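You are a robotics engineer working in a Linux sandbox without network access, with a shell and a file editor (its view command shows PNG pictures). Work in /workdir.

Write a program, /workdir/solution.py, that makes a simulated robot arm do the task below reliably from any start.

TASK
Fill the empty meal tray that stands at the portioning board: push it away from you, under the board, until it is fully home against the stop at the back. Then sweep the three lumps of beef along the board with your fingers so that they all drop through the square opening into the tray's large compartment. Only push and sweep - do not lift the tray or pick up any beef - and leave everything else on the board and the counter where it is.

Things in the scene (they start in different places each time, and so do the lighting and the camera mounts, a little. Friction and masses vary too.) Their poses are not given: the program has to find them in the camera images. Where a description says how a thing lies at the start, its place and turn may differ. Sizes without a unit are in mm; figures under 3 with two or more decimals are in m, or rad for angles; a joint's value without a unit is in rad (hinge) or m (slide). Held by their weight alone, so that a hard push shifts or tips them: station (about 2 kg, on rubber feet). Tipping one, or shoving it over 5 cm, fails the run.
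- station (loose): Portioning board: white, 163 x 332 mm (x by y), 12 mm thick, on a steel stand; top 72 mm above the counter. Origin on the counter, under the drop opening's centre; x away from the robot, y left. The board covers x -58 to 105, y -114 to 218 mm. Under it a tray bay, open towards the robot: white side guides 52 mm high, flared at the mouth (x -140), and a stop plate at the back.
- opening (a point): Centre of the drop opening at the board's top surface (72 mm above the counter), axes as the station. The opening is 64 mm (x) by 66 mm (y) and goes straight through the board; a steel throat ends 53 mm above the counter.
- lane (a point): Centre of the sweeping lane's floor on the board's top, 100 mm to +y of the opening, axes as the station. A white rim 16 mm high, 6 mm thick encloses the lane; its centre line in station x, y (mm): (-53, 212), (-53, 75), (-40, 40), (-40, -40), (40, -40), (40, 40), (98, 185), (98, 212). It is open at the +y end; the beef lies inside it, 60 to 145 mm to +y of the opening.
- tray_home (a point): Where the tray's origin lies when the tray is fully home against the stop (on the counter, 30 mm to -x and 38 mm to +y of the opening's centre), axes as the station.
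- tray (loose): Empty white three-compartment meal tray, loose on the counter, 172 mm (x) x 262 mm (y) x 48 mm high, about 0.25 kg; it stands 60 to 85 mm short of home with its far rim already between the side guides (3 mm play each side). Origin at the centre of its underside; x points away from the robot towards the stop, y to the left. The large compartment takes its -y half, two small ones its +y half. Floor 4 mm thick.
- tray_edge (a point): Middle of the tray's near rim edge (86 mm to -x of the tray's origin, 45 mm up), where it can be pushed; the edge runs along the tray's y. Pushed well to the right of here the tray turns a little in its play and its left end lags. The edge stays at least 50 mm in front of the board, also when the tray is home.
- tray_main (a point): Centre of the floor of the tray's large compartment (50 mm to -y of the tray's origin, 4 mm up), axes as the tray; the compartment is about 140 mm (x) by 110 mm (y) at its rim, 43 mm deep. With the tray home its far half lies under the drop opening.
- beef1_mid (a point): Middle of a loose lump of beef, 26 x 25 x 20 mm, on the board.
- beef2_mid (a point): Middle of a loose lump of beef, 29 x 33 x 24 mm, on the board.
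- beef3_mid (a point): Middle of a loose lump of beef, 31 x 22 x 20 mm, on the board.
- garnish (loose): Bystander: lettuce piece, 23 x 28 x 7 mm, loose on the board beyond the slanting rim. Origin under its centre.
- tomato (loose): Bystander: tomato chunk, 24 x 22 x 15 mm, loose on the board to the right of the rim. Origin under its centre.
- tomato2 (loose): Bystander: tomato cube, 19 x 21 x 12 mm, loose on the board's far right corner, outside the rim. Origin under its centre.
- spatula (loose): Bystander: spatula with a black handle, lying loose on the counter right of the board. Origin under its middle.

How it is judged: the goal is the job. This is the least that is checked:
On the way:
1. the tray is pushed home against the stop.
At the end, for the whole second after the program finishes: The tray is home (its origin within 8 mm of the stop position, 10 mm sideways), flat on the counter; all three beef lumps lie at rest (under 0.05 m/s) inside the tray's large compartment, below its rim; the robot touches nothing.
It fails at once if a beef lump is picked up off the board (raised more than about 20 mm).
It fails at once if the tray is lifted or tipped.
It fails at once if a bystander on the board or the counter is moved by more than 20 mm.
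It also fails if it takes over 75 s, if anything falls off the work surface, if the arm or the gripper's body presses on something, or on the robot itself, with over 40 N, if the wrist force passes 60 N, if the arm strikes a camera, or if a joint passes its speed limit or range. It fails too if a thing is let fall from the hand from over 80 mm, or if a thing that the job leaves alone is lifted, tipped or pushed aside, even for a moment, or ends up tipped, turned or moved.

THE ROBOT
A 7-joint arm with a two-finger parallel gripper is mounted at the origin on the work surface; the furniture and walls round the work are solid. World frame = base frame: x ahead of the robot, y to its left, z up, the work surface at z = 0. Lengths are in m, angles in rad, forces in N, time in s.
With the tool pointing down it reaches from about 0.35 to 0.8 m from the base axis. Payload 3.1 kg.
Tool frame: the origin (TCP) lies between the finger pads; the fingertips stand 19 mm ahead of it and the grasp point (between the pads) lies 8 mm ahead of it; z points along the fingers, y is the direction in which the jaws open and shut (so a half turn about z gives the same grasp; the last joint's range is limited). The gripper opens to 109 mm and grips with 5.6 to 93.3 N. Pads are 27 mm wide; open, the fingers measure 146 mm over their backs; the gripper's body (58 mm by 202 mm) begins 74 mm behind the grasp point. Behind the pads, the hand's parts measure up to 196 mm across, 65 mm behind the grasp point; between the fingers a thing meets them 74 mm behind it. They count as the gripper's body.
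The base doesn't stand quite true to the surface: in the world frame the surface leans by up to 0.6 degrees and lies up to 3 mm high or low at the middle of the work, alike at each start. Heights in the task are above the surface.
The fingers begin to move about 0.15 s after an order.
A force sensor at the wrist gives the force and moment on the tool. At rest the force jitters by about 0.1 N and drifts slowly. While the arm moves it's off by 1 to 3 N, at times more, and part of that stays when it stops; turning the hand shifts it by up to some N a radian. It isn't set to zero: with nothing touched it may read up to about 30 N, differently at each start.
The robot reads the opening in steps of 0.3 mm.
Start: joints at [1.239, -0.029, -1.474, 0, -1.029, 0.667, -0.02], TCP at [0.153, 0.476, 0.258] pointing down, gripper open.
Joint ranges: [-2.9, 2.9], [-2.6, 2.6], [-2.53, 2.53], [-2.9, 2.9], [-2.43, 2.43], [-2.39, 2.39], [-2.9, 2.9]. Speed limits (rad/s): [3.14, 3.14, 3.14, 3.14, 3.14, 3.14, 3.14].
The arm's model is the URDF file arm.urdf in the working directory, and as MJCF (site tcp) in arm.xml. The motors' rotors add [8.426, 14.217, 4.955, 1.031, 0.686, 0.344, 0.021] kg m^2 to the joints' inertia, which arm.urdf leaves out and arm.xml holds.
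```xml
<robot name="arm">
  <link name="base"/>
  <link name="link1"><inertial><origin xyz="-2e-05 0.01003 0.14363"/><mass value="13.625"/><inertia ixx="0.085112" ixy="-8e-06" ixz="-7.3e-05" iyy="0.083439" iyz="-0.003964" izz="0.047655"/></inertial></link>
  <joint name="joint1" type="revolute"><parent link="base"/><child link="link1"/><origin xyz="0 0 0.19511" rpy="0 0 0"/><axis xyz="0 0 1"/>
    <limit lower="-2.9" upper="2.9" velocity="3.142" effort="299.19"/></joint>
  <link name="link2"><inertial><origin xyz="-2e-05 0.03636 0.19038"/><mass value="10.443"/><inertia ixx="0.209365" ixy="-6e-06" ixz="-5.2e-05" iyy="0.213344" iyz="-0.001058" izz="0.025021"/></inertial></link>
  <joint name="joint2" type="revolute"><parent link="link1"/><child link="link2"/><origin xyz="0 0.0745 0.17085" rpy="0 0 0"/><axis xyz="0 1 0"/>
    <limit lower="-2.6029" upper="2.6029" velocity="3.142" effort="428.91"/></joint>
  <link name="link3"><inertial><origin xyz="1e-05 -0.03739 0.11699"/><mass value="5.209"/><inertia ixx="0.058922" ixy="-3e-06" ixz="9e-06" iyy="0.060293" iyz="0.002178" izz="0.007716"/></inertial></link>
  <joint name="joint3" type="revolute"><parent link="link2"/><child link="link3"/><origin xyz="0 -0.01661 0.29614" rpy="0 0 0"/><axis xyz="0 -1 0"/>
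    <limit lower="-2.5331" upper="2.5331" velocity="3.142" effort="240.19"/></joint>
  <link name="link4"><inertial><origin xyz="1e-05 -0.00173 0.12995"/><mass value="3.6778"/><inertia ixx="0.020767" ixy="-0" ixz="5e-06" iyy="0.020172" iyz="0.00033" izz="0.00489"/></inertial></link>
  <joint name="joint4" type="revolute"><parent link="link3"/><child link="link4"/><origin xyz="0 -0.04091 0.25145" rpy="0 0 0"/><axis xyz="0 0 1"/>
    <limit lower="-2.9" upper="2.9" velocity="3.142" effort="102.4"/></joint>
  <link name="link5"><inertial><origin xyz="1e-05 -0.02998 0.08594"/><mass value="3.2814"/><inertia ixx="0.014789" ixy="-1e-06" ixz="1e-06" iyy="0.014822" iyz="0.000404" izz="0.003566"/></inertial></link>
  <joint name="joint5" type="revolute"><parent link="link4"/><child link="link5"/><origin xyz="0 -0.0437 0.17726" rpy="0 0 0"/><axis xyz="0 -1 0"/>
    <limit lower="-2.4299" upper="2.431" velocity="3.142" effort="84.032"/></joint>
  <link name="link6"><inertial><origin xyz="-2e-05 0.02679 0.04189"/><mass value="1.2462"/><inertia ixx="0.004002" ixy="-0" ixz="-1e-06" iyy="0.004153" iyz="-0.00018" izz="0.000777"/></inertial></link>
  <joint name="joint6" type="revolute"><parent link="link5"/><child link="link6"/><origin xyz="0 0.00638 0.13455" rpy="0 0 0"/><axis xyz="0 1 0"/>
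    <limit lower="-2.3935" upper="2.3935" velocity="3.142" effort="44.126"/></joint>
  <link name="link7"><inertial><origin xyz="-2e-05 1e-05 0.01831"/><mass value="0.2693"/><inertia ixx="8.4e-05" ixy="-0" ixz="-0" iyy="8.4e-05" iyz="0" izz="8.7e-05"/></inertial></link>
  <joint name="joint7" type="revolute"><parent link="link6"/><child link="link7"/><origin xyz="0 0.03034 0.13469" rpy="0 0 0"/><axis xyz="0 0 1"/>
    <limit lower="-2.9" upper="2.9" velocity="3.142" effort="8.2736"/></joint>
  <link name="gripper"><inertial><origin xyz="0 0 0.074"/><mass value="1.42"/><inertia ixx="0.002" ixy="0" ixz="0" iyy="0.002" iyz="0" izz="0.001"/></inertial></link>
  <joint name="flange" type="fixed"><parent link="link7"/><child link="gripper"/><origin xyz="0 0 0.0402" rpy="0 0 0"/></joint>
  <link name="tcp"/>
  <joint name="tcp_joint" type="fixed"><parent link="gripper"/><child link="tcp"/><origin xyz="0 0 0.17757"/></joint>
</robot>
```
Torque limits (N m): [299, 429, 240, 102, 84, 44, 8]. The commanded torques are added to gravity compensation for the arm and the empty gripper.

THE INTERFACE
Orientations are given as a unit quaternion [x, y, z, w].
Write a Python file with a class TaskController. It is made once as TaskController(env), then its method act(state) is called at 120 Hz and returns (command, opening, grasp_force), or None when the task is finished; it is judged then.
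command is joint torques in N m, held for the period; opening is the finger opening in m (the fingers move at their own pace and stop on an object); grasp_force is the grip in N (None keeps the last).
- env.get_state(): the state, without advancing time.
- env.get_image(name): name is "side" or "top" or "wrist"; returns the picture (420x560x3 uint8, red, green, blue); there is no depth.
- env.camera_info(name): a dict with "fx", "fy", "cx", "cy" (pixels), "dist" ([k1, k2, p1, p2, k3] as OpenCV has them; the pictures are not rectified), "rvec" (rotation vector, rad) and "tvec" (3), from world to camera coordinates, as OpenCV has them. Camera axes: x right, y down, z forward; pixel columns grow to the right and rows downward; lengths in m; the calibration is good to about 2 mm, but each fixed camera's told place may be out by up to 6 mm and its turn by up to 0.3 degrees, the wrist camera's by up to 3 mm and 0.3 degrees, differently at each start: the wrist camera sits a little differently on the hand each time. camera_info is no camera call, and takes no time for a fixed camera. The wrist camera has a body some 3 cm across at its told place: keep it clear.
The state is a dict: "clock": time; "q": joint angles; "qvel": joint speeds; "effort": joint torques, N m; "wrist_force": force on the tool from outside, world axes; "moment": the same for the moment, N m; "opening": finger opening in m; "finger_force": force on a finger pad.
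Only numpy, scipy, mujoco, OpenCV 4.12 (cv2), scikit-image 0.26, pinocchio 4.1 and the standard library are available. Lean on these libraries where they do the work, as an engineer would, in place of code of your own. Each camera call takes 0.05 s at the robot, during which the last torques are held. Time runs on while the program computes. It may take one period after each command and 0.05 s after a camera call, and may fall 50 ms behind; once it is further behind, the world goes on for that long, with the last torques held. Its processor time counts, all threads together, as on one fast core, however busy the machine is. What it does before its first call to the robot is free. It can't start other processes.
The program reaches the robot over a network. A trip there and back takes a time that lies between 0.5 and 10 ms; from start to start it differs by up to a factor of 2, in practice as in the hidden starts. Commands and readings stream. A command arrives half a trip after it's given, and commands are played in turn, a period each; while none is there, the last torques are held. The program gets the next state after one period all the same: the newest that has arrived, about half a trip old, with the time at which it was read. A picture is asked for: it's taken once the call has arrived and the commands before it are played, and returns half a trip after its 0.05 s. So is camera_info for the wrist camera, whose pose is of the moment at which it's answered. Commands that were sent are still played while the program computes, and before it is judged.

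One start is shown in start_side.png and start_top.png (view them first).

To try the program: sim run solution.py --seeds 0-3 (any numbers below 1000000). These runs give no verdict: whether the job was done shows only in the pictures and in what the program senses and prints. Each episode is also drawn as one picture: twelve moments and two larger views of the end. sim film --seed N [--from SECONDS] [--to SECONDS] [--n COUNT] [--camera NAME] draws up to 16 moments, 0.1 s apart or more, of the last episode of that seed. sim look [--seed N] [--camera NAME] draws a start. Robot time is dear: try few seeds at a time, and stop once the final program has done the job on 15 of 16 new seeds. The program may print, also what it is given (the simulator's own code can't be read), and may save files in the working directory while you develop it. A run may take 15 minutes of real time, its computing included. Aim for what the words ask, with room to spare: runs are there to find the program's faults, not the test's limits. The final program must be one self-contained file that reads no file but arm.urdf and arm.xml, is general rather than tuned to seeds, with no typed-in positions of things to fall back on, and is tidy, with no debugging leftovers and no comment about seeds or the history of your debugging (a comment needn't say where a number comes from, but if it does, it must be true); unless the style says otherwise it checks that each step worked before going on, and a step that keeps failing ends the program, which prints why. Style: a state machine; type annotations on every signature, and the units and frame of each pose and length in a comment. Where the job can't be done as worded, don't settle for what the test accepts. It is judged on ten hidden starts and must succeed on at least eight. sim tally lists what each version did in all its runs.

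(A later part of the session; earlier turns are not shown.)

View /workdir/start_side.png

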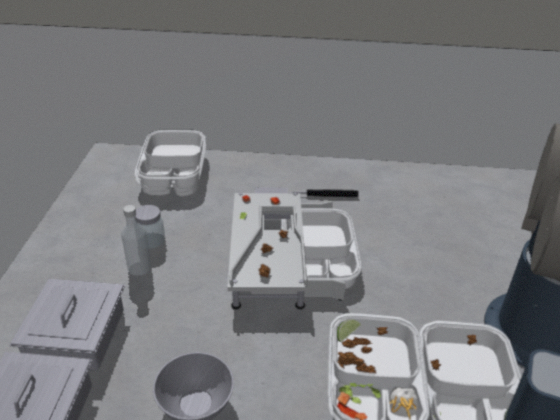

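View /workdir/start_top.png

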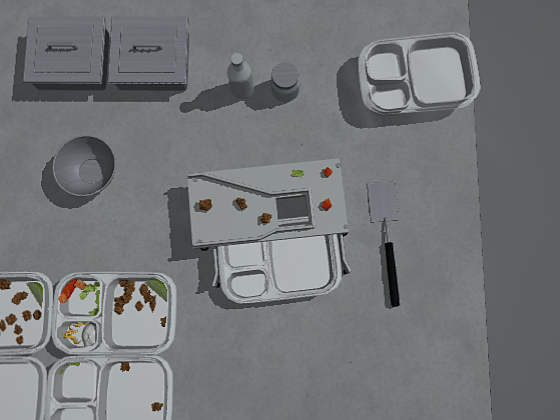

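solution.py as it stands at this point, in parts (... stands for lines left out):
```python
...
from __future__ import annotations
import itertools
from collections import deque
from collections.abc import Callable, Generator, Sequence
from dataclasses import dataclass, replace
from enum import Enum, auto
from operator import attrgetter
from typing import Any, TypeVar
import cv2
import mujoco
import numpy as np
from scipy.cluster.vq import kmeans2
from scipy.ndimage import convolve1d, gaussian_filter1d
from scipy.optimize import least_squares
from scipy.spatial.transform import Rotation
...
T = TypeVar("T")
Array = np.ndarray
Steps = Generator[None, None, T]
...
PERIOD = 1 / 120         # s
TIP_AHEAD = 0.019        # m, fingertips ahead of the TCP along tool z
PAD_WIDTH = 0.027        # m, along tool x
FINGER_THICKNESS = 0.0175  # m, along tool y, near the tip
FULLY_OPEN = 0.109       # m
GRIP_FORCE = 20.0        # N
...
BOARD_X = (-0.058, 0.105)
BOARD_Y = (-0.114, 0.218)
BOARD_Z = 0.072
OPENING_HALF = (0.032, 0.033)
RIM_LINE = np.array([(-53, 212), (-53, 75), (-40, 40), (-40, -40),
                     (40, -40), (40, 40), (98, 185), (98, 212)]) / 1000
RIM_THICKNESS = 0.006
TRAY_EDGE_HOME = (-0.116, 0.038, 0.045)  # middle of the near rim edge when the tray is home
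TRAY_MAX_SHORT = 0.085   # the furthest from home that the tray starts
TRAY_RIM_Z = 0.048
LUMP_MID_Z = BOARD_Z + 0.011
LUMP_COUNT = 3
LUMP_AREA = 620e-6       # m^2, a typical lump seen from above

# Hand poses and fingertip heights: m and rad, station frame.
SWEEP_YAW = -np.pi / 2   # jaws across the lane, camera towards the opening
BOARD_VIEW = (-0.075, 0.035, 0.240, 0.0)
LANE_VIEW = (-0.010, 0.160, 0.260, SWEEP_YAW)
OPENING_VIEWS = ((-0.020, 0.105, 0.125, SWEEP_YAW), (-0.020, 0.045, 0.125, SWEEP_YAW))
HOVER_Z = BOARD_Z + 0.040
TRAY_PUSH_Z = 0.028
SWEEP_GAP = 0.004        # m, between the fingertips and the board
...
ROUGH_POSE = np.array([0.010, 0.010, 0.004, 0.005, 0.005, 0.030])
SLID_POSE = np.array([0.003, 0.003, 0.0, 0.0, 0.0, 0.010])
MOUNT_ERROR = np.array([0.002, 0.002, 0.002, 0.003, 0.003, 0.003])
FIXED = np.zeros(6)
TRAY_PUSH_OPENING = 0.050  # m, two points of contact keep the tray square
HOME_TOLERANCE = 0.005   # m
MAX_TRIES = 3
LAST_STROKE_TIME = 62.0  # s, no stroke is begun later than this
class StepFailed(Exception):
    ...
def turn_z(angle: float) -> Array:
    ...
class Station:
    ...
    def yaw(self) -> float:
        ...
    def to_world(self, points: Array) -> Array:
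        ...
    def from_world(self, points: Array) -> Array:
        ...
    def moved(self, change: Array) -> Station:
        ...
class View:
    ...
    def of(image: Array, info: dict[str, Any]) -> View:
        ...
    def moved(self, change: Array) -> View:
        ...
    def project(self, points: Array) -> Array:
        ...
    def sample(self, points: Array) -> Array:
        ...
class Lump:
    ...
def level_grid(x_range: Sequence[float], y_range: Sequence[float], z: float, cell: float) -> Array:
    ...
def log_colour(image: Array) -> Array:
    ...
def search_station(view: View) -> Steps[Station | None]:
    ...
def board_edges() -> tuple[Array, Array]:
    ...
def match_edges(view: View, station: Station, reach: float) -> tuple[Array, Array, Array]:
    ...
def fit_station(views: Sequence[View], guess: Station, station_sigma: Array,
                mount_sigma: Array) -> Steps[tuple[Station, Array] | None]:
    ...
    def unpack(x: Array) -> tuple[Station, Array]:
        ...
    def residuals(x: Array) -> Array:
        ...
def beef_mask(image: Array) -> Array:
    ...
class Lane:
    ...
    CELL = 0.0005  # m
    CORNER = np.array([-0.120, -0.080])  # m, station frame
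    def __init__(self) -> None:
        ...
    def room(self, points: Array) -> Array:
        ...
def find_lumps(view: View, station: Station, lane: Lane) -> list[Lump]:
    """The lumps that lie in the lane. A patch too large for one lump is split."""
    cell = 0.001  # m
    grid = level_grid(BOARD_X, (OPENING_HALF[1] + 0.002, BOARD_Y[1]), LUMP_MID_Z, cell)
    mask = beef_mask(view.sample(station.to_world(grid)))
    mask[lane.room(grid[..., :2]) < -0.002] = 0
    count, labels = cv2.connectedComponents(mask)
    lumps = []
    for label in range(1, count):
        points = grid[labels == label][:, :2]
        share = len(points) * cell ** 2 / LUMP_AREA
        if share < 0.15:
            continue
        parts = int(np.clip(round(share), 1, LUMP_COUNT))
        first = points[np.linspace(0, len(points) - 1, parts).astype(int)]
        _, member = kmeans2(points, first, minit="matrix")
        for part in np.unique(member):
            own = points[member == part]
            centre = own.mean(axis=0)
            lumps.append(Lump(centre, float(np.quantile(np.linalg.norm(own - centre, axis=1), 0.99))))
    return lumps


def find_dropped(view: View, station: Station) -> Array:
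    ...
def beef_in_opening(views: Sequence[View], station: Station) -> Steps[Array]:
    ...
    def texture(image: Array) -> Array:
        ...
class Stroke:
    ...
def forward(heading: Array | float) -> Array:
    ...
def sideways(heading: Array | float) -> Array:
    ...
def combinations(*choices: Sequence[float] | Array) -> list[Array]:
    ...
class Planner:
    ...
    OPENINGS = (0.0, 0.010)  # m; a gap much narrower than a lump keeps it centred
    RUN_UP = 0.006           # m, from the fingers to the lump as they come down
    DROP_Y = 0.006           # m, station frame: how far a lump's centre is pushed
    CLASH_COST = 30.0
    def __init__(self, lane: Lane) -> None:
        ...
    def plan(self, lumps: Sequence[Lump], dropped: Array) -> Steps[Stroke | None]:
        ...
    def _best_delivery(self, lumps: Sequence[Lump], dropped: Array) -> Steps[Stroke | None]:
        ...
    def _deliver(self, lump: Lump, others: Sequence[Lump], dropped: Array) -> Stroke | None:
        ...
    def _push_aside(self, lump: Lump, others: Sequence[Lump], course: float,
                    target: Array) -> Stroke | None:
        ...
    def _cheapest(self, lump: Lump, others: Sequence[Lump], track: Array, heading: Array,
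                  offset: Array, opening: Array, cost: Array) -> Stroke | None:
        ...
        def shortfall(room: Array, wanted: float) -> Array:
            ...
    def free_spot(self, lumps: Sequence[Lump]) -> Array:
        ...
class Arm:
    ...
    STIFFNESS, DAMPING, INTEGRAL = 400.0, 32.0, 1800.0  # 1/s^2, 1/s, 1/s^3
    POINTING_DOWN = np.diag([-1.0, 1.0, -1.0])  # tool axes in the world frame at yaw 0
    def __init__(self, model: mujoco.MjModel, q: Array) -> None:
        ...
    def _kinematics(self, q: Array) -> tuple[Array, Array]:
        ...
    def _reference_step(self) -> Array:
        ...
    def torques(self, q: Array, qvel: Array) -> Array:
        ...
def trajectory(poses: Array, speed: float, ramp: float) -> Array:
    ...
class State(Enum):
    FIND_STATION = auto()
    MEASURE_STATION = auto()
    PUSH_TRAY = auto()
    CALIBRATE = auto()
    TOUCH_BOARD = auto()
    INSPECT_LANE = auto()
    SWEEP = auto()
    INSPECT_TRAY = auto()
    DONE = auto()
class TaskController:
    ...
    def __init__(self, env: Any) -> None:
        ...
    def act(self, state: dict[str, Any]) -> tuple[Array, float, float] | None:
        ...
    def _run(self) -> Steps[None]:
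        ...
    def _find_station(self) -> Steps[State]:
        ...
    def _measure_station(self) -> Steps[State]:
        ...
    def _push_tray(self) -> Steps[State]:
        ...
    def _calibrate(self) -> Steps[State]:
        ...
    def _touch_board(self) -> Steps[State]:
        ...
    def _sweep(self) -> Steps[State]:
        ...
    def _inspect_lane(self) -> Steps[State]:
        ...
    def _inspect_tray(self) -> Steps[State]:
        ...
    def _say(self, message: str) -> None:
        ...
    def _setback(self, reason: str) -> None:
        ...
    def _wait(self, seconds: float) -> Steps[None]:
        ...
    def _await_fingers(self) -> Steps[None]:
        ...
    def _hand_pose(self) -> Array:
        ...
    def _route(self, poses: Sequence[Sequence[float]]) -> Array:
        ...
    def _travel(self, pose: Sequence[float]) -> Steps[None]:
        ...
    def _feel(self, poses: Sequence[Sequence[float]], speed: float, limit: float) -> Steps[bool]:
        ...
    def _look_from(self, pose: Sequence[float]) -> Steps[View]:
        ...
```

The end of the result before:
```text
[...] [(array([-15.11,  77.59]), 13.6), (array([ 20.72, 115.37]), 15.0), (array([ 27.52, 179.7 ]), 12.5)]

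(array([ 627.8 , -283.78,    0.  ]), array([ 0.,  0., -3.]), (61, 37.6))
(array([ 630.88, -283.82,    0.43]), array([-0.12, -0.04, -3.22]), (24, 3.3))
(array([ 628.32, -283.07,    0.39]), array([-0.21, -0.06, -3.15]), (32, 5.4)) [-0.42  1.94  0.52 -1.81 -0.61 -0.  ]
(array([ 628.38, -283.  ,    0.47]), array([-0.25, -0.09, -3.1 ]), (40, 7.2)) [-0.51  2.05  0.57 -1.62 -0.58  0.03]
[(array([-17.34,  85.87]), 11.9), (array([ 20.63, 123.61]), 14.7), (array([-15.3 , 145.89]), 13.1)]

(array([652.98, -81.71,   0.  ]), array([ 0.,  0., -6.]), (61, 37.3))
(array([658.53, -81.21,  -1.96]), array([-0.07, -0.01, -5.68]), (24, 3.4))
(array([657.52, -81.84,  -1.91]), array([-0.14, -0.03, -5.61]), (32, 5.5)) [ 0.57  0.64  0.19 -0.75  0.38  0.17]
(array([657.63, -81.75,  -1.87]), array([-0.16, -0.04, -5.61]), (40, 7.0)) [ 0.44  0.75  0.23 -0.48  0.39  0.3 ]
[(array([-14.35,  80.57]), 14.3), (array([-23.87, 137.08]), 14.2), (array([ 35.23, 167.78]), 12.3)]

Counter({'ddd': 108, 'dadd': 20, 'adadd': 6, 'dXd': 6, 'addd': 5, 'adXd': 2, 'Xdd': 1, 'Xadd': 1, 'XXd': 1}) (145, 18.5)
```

```bash
cd /workdir; python - <<'E'
s=open('solution.py').read()
s=s.replace("""            lumps.append(Lump(centre, float(np.quantile(np.linalg.norm(own - centre, axis=1), 0.99))))
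""","""            radius = np.quantile(np.linalg.norm(own - centre, axis=1), 0.99) + LUMP_FRINGE
            lumps.append(Lump(centre, float(radius)))
""")
s=s.replace("seen from above\n","seen from above\nLUMP_FRINGE = 0.002      # m, a lump's ragged edge that the colour mask misses\n",1)
open('solution.py','w').write(s)
E
cat > rec.txt <<'E'

import pickle as _p, time as _t, os as _o
_B=TaskController
class TaskController(_B):
    def __init__(s,env):
        s.log=[];s.views=[];s.strokes=[];super().__init__(env)
        pl=s.planner.plan
        def plan(l,d):
            r=yield from pl(l,d); s.strokes.append((len(s.views)-1,l,r))
            if r: s._say('plan %s cost %.1f n %d open %.3f clear %s gate %.0f'%([(np.round(x.centre*1e3).tolist(),round(x.radius*1e3)) for x in l],r.cost,len(r.path),r.opening,r.clear,r.path[-1,0]*1e3))
            return r
        s.planner.plan=plan
    def _look_from(s,p):
        v=yield from super()._look_from(p); s.views.append((v.image,v.info,v.centre,v.axes,s.station.origin,s.station.axes,s.reading['clock'])); return v
    def act(s,st):
        r=super().act(st)
        s.log.append((st['clock'],s.arm.tips.copy(),s.arm.target.copy(),st['wrist_force'],st['q']))
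        if r is None:
            f='dat/r_%d_%d.pkl'%(_t.time()*1000,int(abs(s.station.origin[1])*1e6))
            print('FILE',f,'boardz %.1f'%(getattr(s,'board_z',0)*1e3),np.round(s.station.origin*1e3,1),np.round(s.mount*1e3,1))
            _p.dump(dict(log=s.log,views=s.views,st=(s.station.origin,s.station.axes),strokes=[(i,[(x.centre,x.radius) for x in l],r and (r.path,r.opening)) for i,l,r in s.strokes]),open(f,'wb'))
        return r
E
cat > go.sh <<'E'
cat solution.py rec.txt > dev.py; sim run dev.py --seeds $1 | grep -v drawn | tee out.txt
awk '/^seed/{s=$2+0} /FILE/{system("mv "$2" dat/s"s".pkl")}' out.txt
E
cat > show.py <<'E'
from solution import *
import pickle,sys
rows=[]
for s in sys.argv[1:]:
    d=pickle.load(open(f'dat/s{s}.pkl','rb'));S={i:(l,r) for i,l,r in d['strokes']};T_=[]
    for i,v in enumerate(d['views']):
        if i<2: continue
        V=View(*v[:4]);st=Station(*d['st'])
        if V.centre[2]<.36:
            im=V.sample(st.to_world(level_grid((-.06,.06),(-.07,.07),.072,.0004)))
        else:
            im=V.sample(st.to_world(level_grid((-.065,.105),(-.05,.23),.083,.0008)))
        im=((im/255.)**.7*255).astype(np.uint8)[:350]
        px=lambda p:np.rint((p-(-.065,-.05))/.0008).astype(np.int32)
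        if i in S:
            l,r=S[i]
            for c,rad in l: cv2.circle(im,px(c).tolist(),int(rad/.0008),(0,255,0))
            if r:
                for p in r[0][[0,-1]]:
                    cv2.polylines(im,[px(np.array([p[:2]+a*.0135*forward(p[2])+b*(.0175+r[1]/2)*sideways(p[2]) for a,b in((1,1),(1,-1),(-1,-1),(-1,1))]))],True,(0,0,255))
                cv2.polylines(im,[px(r[0][:,:2])],False,(255,0,0))
        cv2.putText(im,'%s %.0fs'%(s,v[6]),(2,12),0,.45,(255,0,0));T_.append(im)
    rows.append(np.hstack(T_))
w=max(r.shape[1] for r in rows)
cv2.imwrite('a.png',np.vstack([np.pad(r,((0,2),(0,w-r.shape[1]),(0,0))) for r in rows])[...,::-1])
E
sh go.sh 2-5; python show.py 2 3 4 5
```

View /workdir/a.png

```text
seed 2: ran (40.53 s)
  peaks (forces smoothed over 0.04 s; joint_speed as a share of its limit): {'wrist_N': 5.37, 'joint_speed': 0.57}
  printed:
    [ 10.6 s] tray home: stop felt +1.7 mm from where it was expected
    [ 17.9 s] plan [([-15.0, 78.0], 16), ([21.0, 115.0], 17), ([28.0, 180.0], 14)] cost 2.9 n 12 open 0.000 clear True gate -8
    [ 23.1 s] 2 lump(s) left on the board
    [ 23.2 s] plan [([20.0, 115.0], 17), ([28.0, 179.0], 14)] cost 4.6 n 12 open 0.000 clear True gate -8
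    [ 29.5 s] 1 lump(s) left on the board
    [ 29.5 s] plan [([28.0, 179.0], 14)] cost 0.8 n 12 open 0.010 clear True gate 8
    [ 36.4 s] 0 lump(s) left on the board
    [ 38.9 s] beef 925 [0.012 0.016 0.054 0.076]
    FILE dat/r_1799214778782_115993.pkl boardz 71.8 [ 6.199e+02 -1.160e+02  6.000e-01] [-0.3 -1.2 -0.3  0.6 -1.3 -0.3]
seed 3: ran (41.55 s)
  peaks (forces smoothed over 0.04 s; joint_speed as a share of its limit): {'wrist_N': 5.17, 'joint_speed': 0.57}
  printed:
    [ 10.8 s] tray home: stop felt -0.4 mm from where it was expected
    [ 18.3 s] plan [([17.0, 70.0], 14), ([-16.0, 163.0], 16), ([41.0, 182.0], 16)] cost 1.6 n 12 open 0.010 clear True gate 4
    [ 23.6 s] 2 lump(s) left on the board
    [ 23.6 s] plan [([-17.0, 163.0], 16), ([41.0, 182.0], 17)] cost 0.8 n 12 open 0.010 clear True gate -7
    [ 30.4 s] 1 lump(s) left on the board
    [ 30.4 s] plan [([41.0, 182.0], 17)] cost 0.9 n 12 open 0.010 clear True gate 8
    [ 37.5 s] 0 lump(s) left on the board
    [ 40.0 s] beef 308 [0.038 0.056 0.072 0.092]
    FILE dat/r_1799214774637_301890.pkl boardz 70.3 [ 618.8 -301.9    2.9] [ 0.5  0.2  0.1 -0.3  0.1  0. ]
seed 4: ran (44.99 s, 0.05 s of it while the program computed)
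  peaks (forces smoothed over 0.04 s; joint_speed as a share of its limit): {'wrist_N': 8.06, 'joint_speed': 0.56}
  printed:
    [ 10.1 s] tray home: stop felt -1.5 mm from where it was expected
    [ 17.2 s] plan [([-15.0, 81.0], 16), ([-24.0, 137.0], 16), ([35.0, 168.0], 14)] cost 5.1 n 12 open 0.000 clear True gate 15
    [ 23.7 s] 2 lump(s) left on the board
    [ 23.7 s] plan [([-15.0, 81.0], 16), ([-24.0, 137.0], 16)] cost 8.2 n 12 open 0.000 clear True gate -10
    [ 27.1 s] a stroke was blocked; trying again
    [ 28.8 s] 2 lump(s) left on the board
    [ 28.8 s] plan [([-14.0, 70.0], 16), ([-24.0, 137.0], 16)] cost 5.5 n 12 open 0.010 clear True gate -4
    [ 34.5 s] 1 lump(s) left on the board
    [ 34.5 s] plan [([-24.0, 137.0], 16)] cost 2.5 n 12 open 0.010 clear True gate -8
    [ 40.9 s] 0 lump(s) left on the board
    [ 43.3 s] beef 187 [0.008 0.054 0.07  0.076]
    FILE dat/r_1799214791885_81937.pkl boardz 74.2 [657.9 -81.9  -1.8] [ 0.5  0.5  0.1 -0.6  0.3  0.1]
seed 5: ran (46.15 s, 0.06 s of it while the program computed)
  peaks (forces smoothed over 0.04 s; joint_speed as a share of its limit): {'wrist_N': 5.58, 'joint_speed': 0.56}
  printed:
    [ 10.4 s] tray home: stop felt -2.6 mm from where it was expected
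    [ 17.7 s] plan [([-17.0, 84.0], 14), ([20.0, 121.0], 16), ([-15.0, 144.0], 16)] cost 3.8 n 12 open 0.000 clear True gate 14
    [ 23.6 s] 2 lump(s) left on the board
    [ 24.0 s] plan [([-17.0, 84.0], 14), ([-15.0, 144.0], 16)] cost 13.9 n 12 open 0.000 clear True gate -2
    [ 29.8 s] 2 lump(s) left on the board
    [ 29.8 s] plan [([-30.0, 57.0], 14), ([-15.0, 144.0], 16)] cost 2.2 n 12 open 0.000 clear True gate 13
    [ 36.3 s] 1 lump(s) left on the board
    [ 36.3 s] plan [([-30.0, 59.0], 14)] cost 12.8 n 12 open 0.000 clear True gate -9
    [ 42.0 s] 0 lump(s) left on the board
    [ 44.5 s] beef 796 [0.01  0.014 0.02  0.052]
    FILE dat/r_1799214789160_284642.pkl boardz 72.9 [ 629.4 -284.6    0.7] [-1.3  1.3  0.3 -1.3 -1.4 -0.5]
4 run
```

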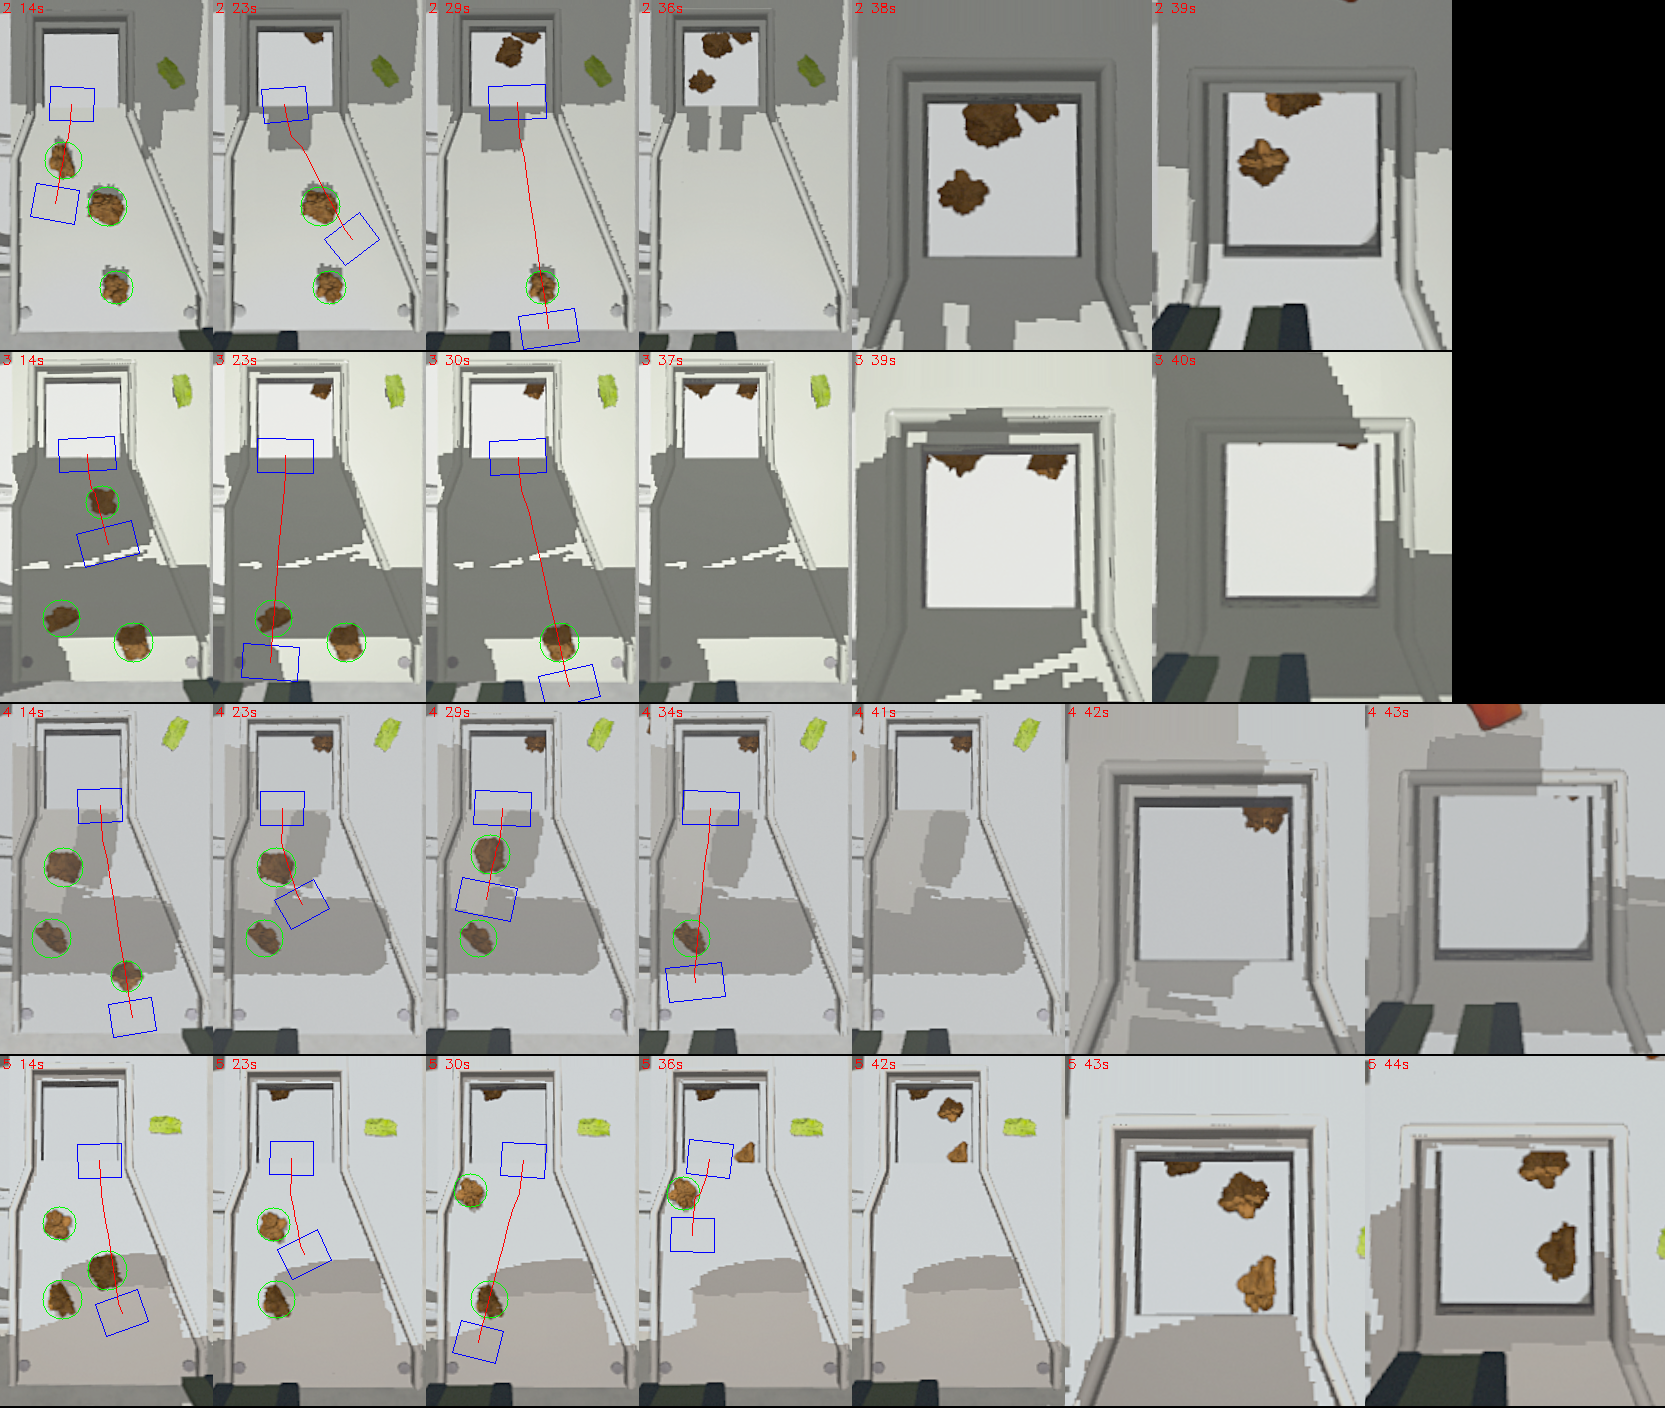

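```bash
cd /workdir; cat > f.py <<'E'
from solution import *
import pickle,sys
np.set_printoptions(precision=1,suppress=True,linewidth=200)
d=pickle.load(open(f'dat/s{sys.argv[1]}.pkl','rb'));st=Station(*d['st']);a,b=map(float,sys.argv[2:4])
L=[l for l in d['log'] if a<l[0]<b]
for l in L[::int(sys.argv[4])]: print('%.2f'%l[0],st.from_world(l[1])*1e3,(l[1]-l[2][:3])*1e3,'%.0f'%np.degrees(l[2][3]),l[3]-L[0][3])
E
python f.py 4 25.6 27.3 4; echo; python f.py 5 5.8 9.9 10;echo; python f.py 3 15.5 18 8
```

```bash
cd /workdir; cp $(ls -t pics/film_*_4.png | head -1) b.png
```

View /workdir/b.png

```text
25.61 [  5.7 109.9  78.4] [-0.2  0.   0.2] -125 [0. 0. 0.]
25.64 [  5.9 110.   78.6] [0.  0.  0.4] -125 [ 0.1 -0.   0.2]
25.68 [  6.3 110.   78.8] [0.4 0.  0.6] -125 [ 0.5 -0.1  0.8]
25.71 [  6.5 110.   78.8] [0.7 0.1 0.7] -125 [0.8 0.  1.1]
25.74 [  6.4 110.   78.5] [0.7 0.3 0.3] -125 [0.4 0.1 1.2]
25.77 [  5.9 109.8  77.9] [ 0.7  0.9 -0.3] -125 [0.7 0.7 1.2]
25.81 [  5.  108.9  77.2] [ 0.7  1.5 -1. ] -124 [0.8 1.5 0.2]
25.84 [  3.9 106.9  76.7] [ 0.7  1.7 -1.5] -124 [-0.2  0.9 -0.9]
25.88 [  3.1 104.1  76.8] [ 1.   1.4 -1.3] -123 [-0.4  0.3 -0.1]
25.91 [  2.8 101.   77.5] [ 1.7  1.  -0.7] -122 [ 0.4 -0.4  0.4]
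25.94 [ 2.7 98.2 78.2] [2.5 1.  0. ] -120 [ 0.7 -1.3  1. ]
25.98 [ 2.3 95.7 78.7] [3.1 1.3 0.5] -118 [ 0.5 -0.6  1.6]
26.01 [ 1.3 93.3 78.6] [2.9 1.8 0.5] -116 [0.7 0.4 2.1]
26.04 [-0.2 90.6 78.2] [2.3 2.1 0.1] -114 [1.3 0.5 1.3]
26.07 [-1.8 87.7 77.8] [ 1.5  2.1 -0.4] -112 [-0.1  0.6 -0.1]
26.11 [-3.2 84.6 77.5] [ 0.9  1.9 -0.7] -110 [-0.5 -0.   1.2]
26.14 [-4.2 81.5 77.6] [ 0.7  1.7 -0.6] -108 [-0.1  1.   0.5]
26.18 [-4.9 78.5 78. ] [ 0.9  1.6 -0.2] -106 [-0.1  0.3  0.9]
26.21 [-4.  76.1 78.5] [2.6 1.9 0.3] -104 [3.3 2.1 0.6]
26.24 [-3.2 73.4 79.1] [4.4 2.  0.9] -102 [4.9 2.1 1.5]
26.27 [-2.7 71.1 79.5] [ 4.6 -0.4  1.3] -102 [ 3.6 -1.6  1.5]
26.31 [-2.4 71.  79.3] [ 4.9 -0.6  1.2] -102 [ 4.9 -1.3  1.8]
26.34 [-3.1 72.4 78.6] [4.2 0.6 0.4] -102 [5.  2.  0.5]
26.38 [-3.6 73.7 78. ] [ 3.8  1.2 -0.2] -102 [5.4 3.5 0.2]
26.41 [-3.7 73.9 77.9] [ 3.5  0.6 -0.3] -102 [5.6 2.5 0.3]
26.44 [-3.5 73.6 78.3] [ 3.5 -0.5  0.1] -102 [5.2 1.  1. ]
26.48 [-3.5 73.6 78.6] [ 3.3 -1.2  0.4] -102 [4.9 0.7 1.6]
26.51 [-3.7 74.1 78.6] [ 3.1 -1.1  0.5] -102 [5.  1.4 1.7]
26.54 [-4.  74.7 78.5] [ 2.8 -0.6  0.3] -102 [5.6 2.2 1.2]
26.57 [-4.2 75.1 78.2] [ 2.7 -0.2  0.1] -102 [6.4 2.4 1. ]
26.61 [-4.2 75.2 78.2] [ 2.7 -0.1 -0. ] -102 [6.4 2.3 1.2]
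26.64 [-4.2 75.2 78.2] [ 2.7 -0.1 -0. ] -102 [6.3 1.8 1.1]
26.68 [-4.3 75.3 78.4] [ 2.6  0.  -0.3] -102 [6.9 2.1 0.9]
26.71 [-4.5 75.5 78.8] [ 2.4  0.3 -0.9] -102 [7.5 2.4 0.5]
26.74 [-4.8 75.8 79.8] [ 2.2  0.6 -2. ] -102 [ 8.   2.9 -0.9]
26.77 [-5.1 76.  82.2] [ 1.9  0.8 -2.8] -102 [ 8.   2.7 -1.9]
26.81 [-5.5 75.9 86.1] [ 1.4  0.7 -3.1] -102 [ 6.7  2.1 -1.7]
26.84 [-6.1 75.6 91.4] [ 0.8  0.5 -2.7] -102 [ 4.9  1.4 -0.1]
26.88 [-7.4 75.2 97. ] [-0.4  0.2 -2. ] -102 [1.5 1.3 2.4]
26.91 [ -9.2  74.9 102. ] [-2.3  0.1 -1.5] -102 [-1.1  0.5  3.3]
26.94 [-10.7  74.8 105.6] [-3.8  0.1 -1.6] -102 [-0.6  0.1  2.7]
26.98 [-11.7  74.8 107.7] [-4.8  0.2 -2.1] -102 [-0.1  0.6  2.6]
27.01 [-12.3  74.9 108.5] [-5.4  0.4 -2.7] -102 [-0.3  0.5  1.4]
27.04 [-12.6  74.9 108.7] [-5.7  0.5 -3.1] -102 [-0.4  0.5  0.6]
27.07 [-12.5  74.9 108.9] [-5.6  0.4 -3.1] -102 [-0.2  0.5 -0.2]
27.11 [-12.2  74.8 109.5] [-5.3  0.3 -2.5] -102 [-0.6  0.4 -0.4]
27.14 [-11.5  74.7 110.5] [-4.6  0.2 -1.5] -102 [-0.9  0.9 -0.1]
27.18 [-10.5  74.7 111.7] [-3.6  0.1 -0.3] -102 [-0.1  0.8  0.6]
27.21 [ -9.7  74.8 112.7] [-2.8  0.   0.6] -102 [0.7 0.6 1.5]
27.24 [ -9.4  74.8 113.1] [-2.5 -0.1  0.9] -102 [0.3 0.1 1.4]
27.27 [ -9.6  75.  113.1] [-2.7 -0.2  0.4] -102 [-0.  -0.   0.7]

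5.81 [-229.9   40.    59.2] [-2.   1.1  1. ] -3 [0. 0. 0.]
5.89 [-228.1   39.    54.3] [-0.3  0.1  1.9] -3 [ 0.8 -0.4  0.5]
5.97 [-228.4   39.2   47.8] [-0.6  0.3  1.2] -3 [ 0.3 -0.  -0.4]
6.06 [-228.2   39.1   41.9] [-0.3  0.2  1.2] -3 [ 0.6 -0.2 -0.2]
6.14 [-227.7   38.9   36.2] [ 0.1 -0.1  1.4] -3 [ 0.7  0.2 -0.4]
6.22 [-228.2   39.2   30.6] [-0.3  0.2  0.6] -3 [ 0.3 -0.  -1.4]
6.31 [-228.1   39.1   28.6] [-0.3  0.2  0.4] -3 [ 0.   0.3 -1.3]
6.39 [-227.    38.5   29. ] [ 0.8 -0.5  0.8] -3 [ 1.  -0.3  0.3]
6.47 [-227.8   39.    27.8] [-0.5  0.  -0.4] -3 [-0.2  0.3 -0.6]
6.56 [-225.3   38.7   26.9] [-1.1 -0.2 -1.3] -3 [-0.4 -0.6 -1. ]
6.64 [-218.8   37.9   27.4] [ 0.5 -1.1 -0.8] -3 [ 1.4  0.1 -0. ]
6.72 [-214.3   38.    27.6] [-0.  -1.  -0.6] -3 [-0.6 -0.9  0.3]
6.81 [-210.2   38.7   27.7] [-0.9 -0.3 -0.5] -3 [-0.5  0.1 -0.8]
6.89 [-205.3   38.9   28. ] [-1.  -0.  -0.2] -3 [ 0.1  0.3 -1.2]
6.97 [-200.3   39.    28.1] [-1.   0.1 -0.1] -3 [ 0.1  0.2 -1. ]
7.06 [-195.4   39.    28.1] [-1.1  0.1 -0.1] -3 [-0.2  0.2 -0.5]
7.14 [-190.3   39.    28.2] [-1.   0.1 -0. ] -3 [-0.3 -0.1 -0.9]
7.22 [-185.3   39.    28.2] [-1.   0.1  0. ] -3 [-0.  -0.2 -0.6]
7.31 [-180.4   39.    28.2] [-1.   0.1  0. ] -3 [-0.3  0.  -0.5]
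7.39 [-175.4   39.    28.2] [-1.   0.1  0. ] -3 [ 0.4 -0.7 -0.5]
7.47 [-170.3   39.    28.2] [-1.   0.1  0. ] -3 [ 0.3 -0.1 -0.3]
7.56 [-165.4   39.    28.2] [-1.   0.1  0. ] -3 [-0.2  0.1  0.2]
7.64 [-160.4   39.    28.2] [-1.   0.1  0. ] -3 [-0.  -0.1 -0.1]
7.72 [-155.4   39.    28.2] [-1.   0.1  0. ] -3 [ 0.  -0.  -0.2]
7.81 [-150.4   39.    28.2] [-1.   0.1  0. ] -3 [-0.2  0.1  0.2]
7.89 [-145.3   39.    28.2] [-1.   0.1  0. ] -3 [0.3 0.1 0.1]
7.97 [-140.4   39.    28.2] [-0.9  0.1  0. ] -3 [0.3 0.3 0.1]
8.06 [-136.6   39.    28.2] [-0.3  0.1  0. ] -3 [1.3 0.3 0. ]
8.14 [-136.2   39.    28.2] [-0.3  0.1  0. ] -3 [ 0.   0.1 -0.2]
8.22 [-135.9   39.    28.2] [-0.   0.1  0. ] -3 [ 0.   0.1 -0.1]
8.31 [-135.5   39.    28.2] [0.2 0.1 0. ] -3 [-0.1  0.  -0.3]
8.39 [-135.    39.    28.2] [0.1 0.1 0. ] -3 [-0.1  0.  -0.1]
8.47 [-134.4   39.    28.2] [0.  0.1 0. ] -3 [0.1 0.2 0.1]
8.56 [-133.9   39.    28.2] [-0.1  0.1  0. ] -3 [ 0.   0.4 -0. ]
8.64 [-133.2   39.    28.2] [-0.1  0.1  0. ] -3 [-0.   0.2  0.1]
8.72 [-132.6   39.    28.2] [-0.1  0.1  0. ] -3 [ 0.3  0.1 -0.1]
8.81 [-131.9   39.    28.2] [-0.2  0.1 -0. ] -3 [-0.1  0.2  0.2]
8.89 [-131.3   39.    28.2] [-0.1  0.1  0. ] -3 [-0.1  0.   0.3]
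8.97 [-130.7   39.    28.2] [-0.3  0.1 -0. ] -3 [-0.6  0.1  0.6]
9.06 [-130.6   39.2   28.1] [-0.8  0.3 -0. ] -3 [-1.4  0.3  1.2]
9.14 [-130.5   39.3   28.1] [-1.3  0.5 -0. ] -3 [-2.5 -0.1  2. ]
9.22 [-130.4   39.4   28.1] [-1.9  0.6 -0. ] -3 [-4.  -0.4  2.7]
9.31 [-130.4   39.4   28.1] [-1.6  0.6 -0. ] -3 [-4.  -0.5  2.6]
9.39 [-130.8   39.6   28.3] [1.4 0.6 0.1] -3 [ 2.   0.2 -0.8]
9.47 [-134.8   39.    28.9] [ 3.4 -0.1  0.7] -3 [ 0.2 -0.3  0. ]
9.56 [-139.1   38.6   28.5] [ 2.9 -0.5  0.4] -3 [-0.1 -0.2 -0.2]
9.64 [-140.3   38.9   28.2] [ 2.1 -0.2  0. ] -3 [ 0.9  0.  -0.4]
9.72 [-141.4   38.8   28.3] [ 1.  -0.2  0.1] -3 [ 0.9 -0.  -0.4]
9.81 [-142.3   39.    29.1] [ 0.1  0.1 -1. ] -3 [ 0.5 -0.1 -1.2]
9.89 [-142.    38.9   34.6] [ 0.4 -0.  -3. ] -3 [ 0.1  0.6 -2.6]

15.51 [-17.7 100.7 112.3] [ 0.4 -0.2  0.3] -89 [0. 0. 0.]
15.57 [-18.1 100.6 111.5] [-0.  -0.3 -0.5] -89 [-0.3 -0.  -0.2]
15.64 [-18.3 100.7 111.1] [-0.3 -0.3 -0.8] -89 [-0.3  0.2  0.2]
15.71 [-18.  100.6 110.6] [ 0.  -0.4  0.2] -89 [-0.   0.1  1.3]
15.78 [-17.8 100.5 107.4] [ 0.3 -0.5  0.7] -89 [ 0.4 -0.1  1.1]
15.84 [-18.8 100.9 102. ] [-0.8 -0.  -0.1] -89 [-0.8  0.1 -0.7]
15.91 [-18.9 101.2  97.8] [-0.9  0.2  0.4] -89 [-0.8  0.3 -0.5]
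15.97 [-17.6 100.7  94.6] [ 0.4 -0.2  1.9] -89 [ 0.4 -0.5  0.7]
16.04 [-17.5 100.7  89.9] [ 0.5 -0.2  1.8] -89 [-0.7 -0.5  0.3]
16.11 [-18.4 101.1  84.3] [-0.4  0.1  0.8] -89 [-0.9  0.3 -1.3]
16.18 [-18.7 101.2  80.4] [-0.6  0.2  0.2] -89 [-0.4 -0.1 -1.4]
16.24 [-18.1 101.   79.6] [-0.1  0.   0.6] -89 [-0.3  0.1 -0.2]
16.31 [-17.2 100.6  80.2] [ 0.9 -0.4  1.2] -89 [ 0. -0.  1.]
16.38 [-17.5 100.7  79.3] [ 0.5 -0.2  0.3] -89 [-0.2 -0.3  0.6]
16.44 [-18.6 101.1  78.2] [-0.5  0.2 -0.8] -89 [-1.   0.3 -0.6]
16.51 [-18.1 101.   78.5] [-0.1  0.  -0.4] -89 [-0.6 -0.1  0.1]
16.57 [-17.7 100.8  79. ] [ 0.3 -0.2  0.3] -89 [-0.1 -0.   0.7]
16.64 [-18.2 101.   78.2] [-0.1  0.   0. ] -89 [-0.7  0.1  0.5]
16.71 [-18.6 101.1  77.2] [-0.6  0.2 -0.4] -89 [-0.7 -0.  -0.1]
16.77 [-18.1 100.9  77.2] [-0.1  0.   0.1] -89 [-0.3 -0.   0. ]
16.84 [-17.6 100.8  77. ] [ 0.4 -0.2  0.5] -89 [-0.   0.2  0.4]
16.91 [-17.9 100.9  76.2] [0.2 0.  0.2] -89 [-0.4  0.4  0.1]
16.98 [-18.2 101.2  75.4] [-0.1  0.2 -0.1] -89 [-0.5  0.4 -0. ]
17.04 [-18.  101.1  75.1] [0.  0.1 0.1] -89 [-0.4  0.2  0.4]
17.11 [-17.8 101.   74.7] [0.2 0.1 0.3] -89 [-0.   0.2  0.5]
17.18 [-17.9 101.1  74. ] [0.1 0.1 0.1] -89 [-0.2  0.4 -0.1]
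17.24 [-18.1 101.1  73.3] [-0.1  0.2  0. ] -89 [-0.4  0.  -0.1]
17.31 [-18.  101.1  72.9] [0.  0.1 0.1] -89 [-0.2  0.2  0.1]
17.38 [-17.9 101.1  72.5] [0.2 0.1 0.2] -89 [-0.1 -0.   0.3]
17.44 [-18.  101.1  71.9] [0.1 0.1 0.1] -89 [-0.6  0.2  0.2]
17.51 [-18.  101.1  71.3] [-0.   0.2  0.1] -89 [-0.4  0.  -0. ]
17.57 [-18.  101.2  70.8] [0.1 0.2 0.1] -89 [-0.5  0.2  0.2]
17.64 [-17.9 101.2  70.3] [0.1 0.2 0.2] -89 [-0.5  0.2  1.9]
17.71 [-17.9 101.1  70.3] [0.2 0.2 0.2] -89 [-0.6  0.3  1. ]
17.77 [-17.9 101.1  70.3] [ 0.2  0.2 -0.7] -89 [-0.6  0.4  1. ]
17.84 [-17.4 101.   71.8] [ 0.6  0.1 -3.6] -89 [-1.2  0.8 -2.9]
17.91 [-15.9 100.4  80.4] [ 2.2 -0.5 -4.2] -89 [-1.8  0.5 -3.2]
17.98 [-13.3  99.3  94.6] [ 4.8 -1.5 -1.5] -89 [ 0.6 -0.   1.5]
```

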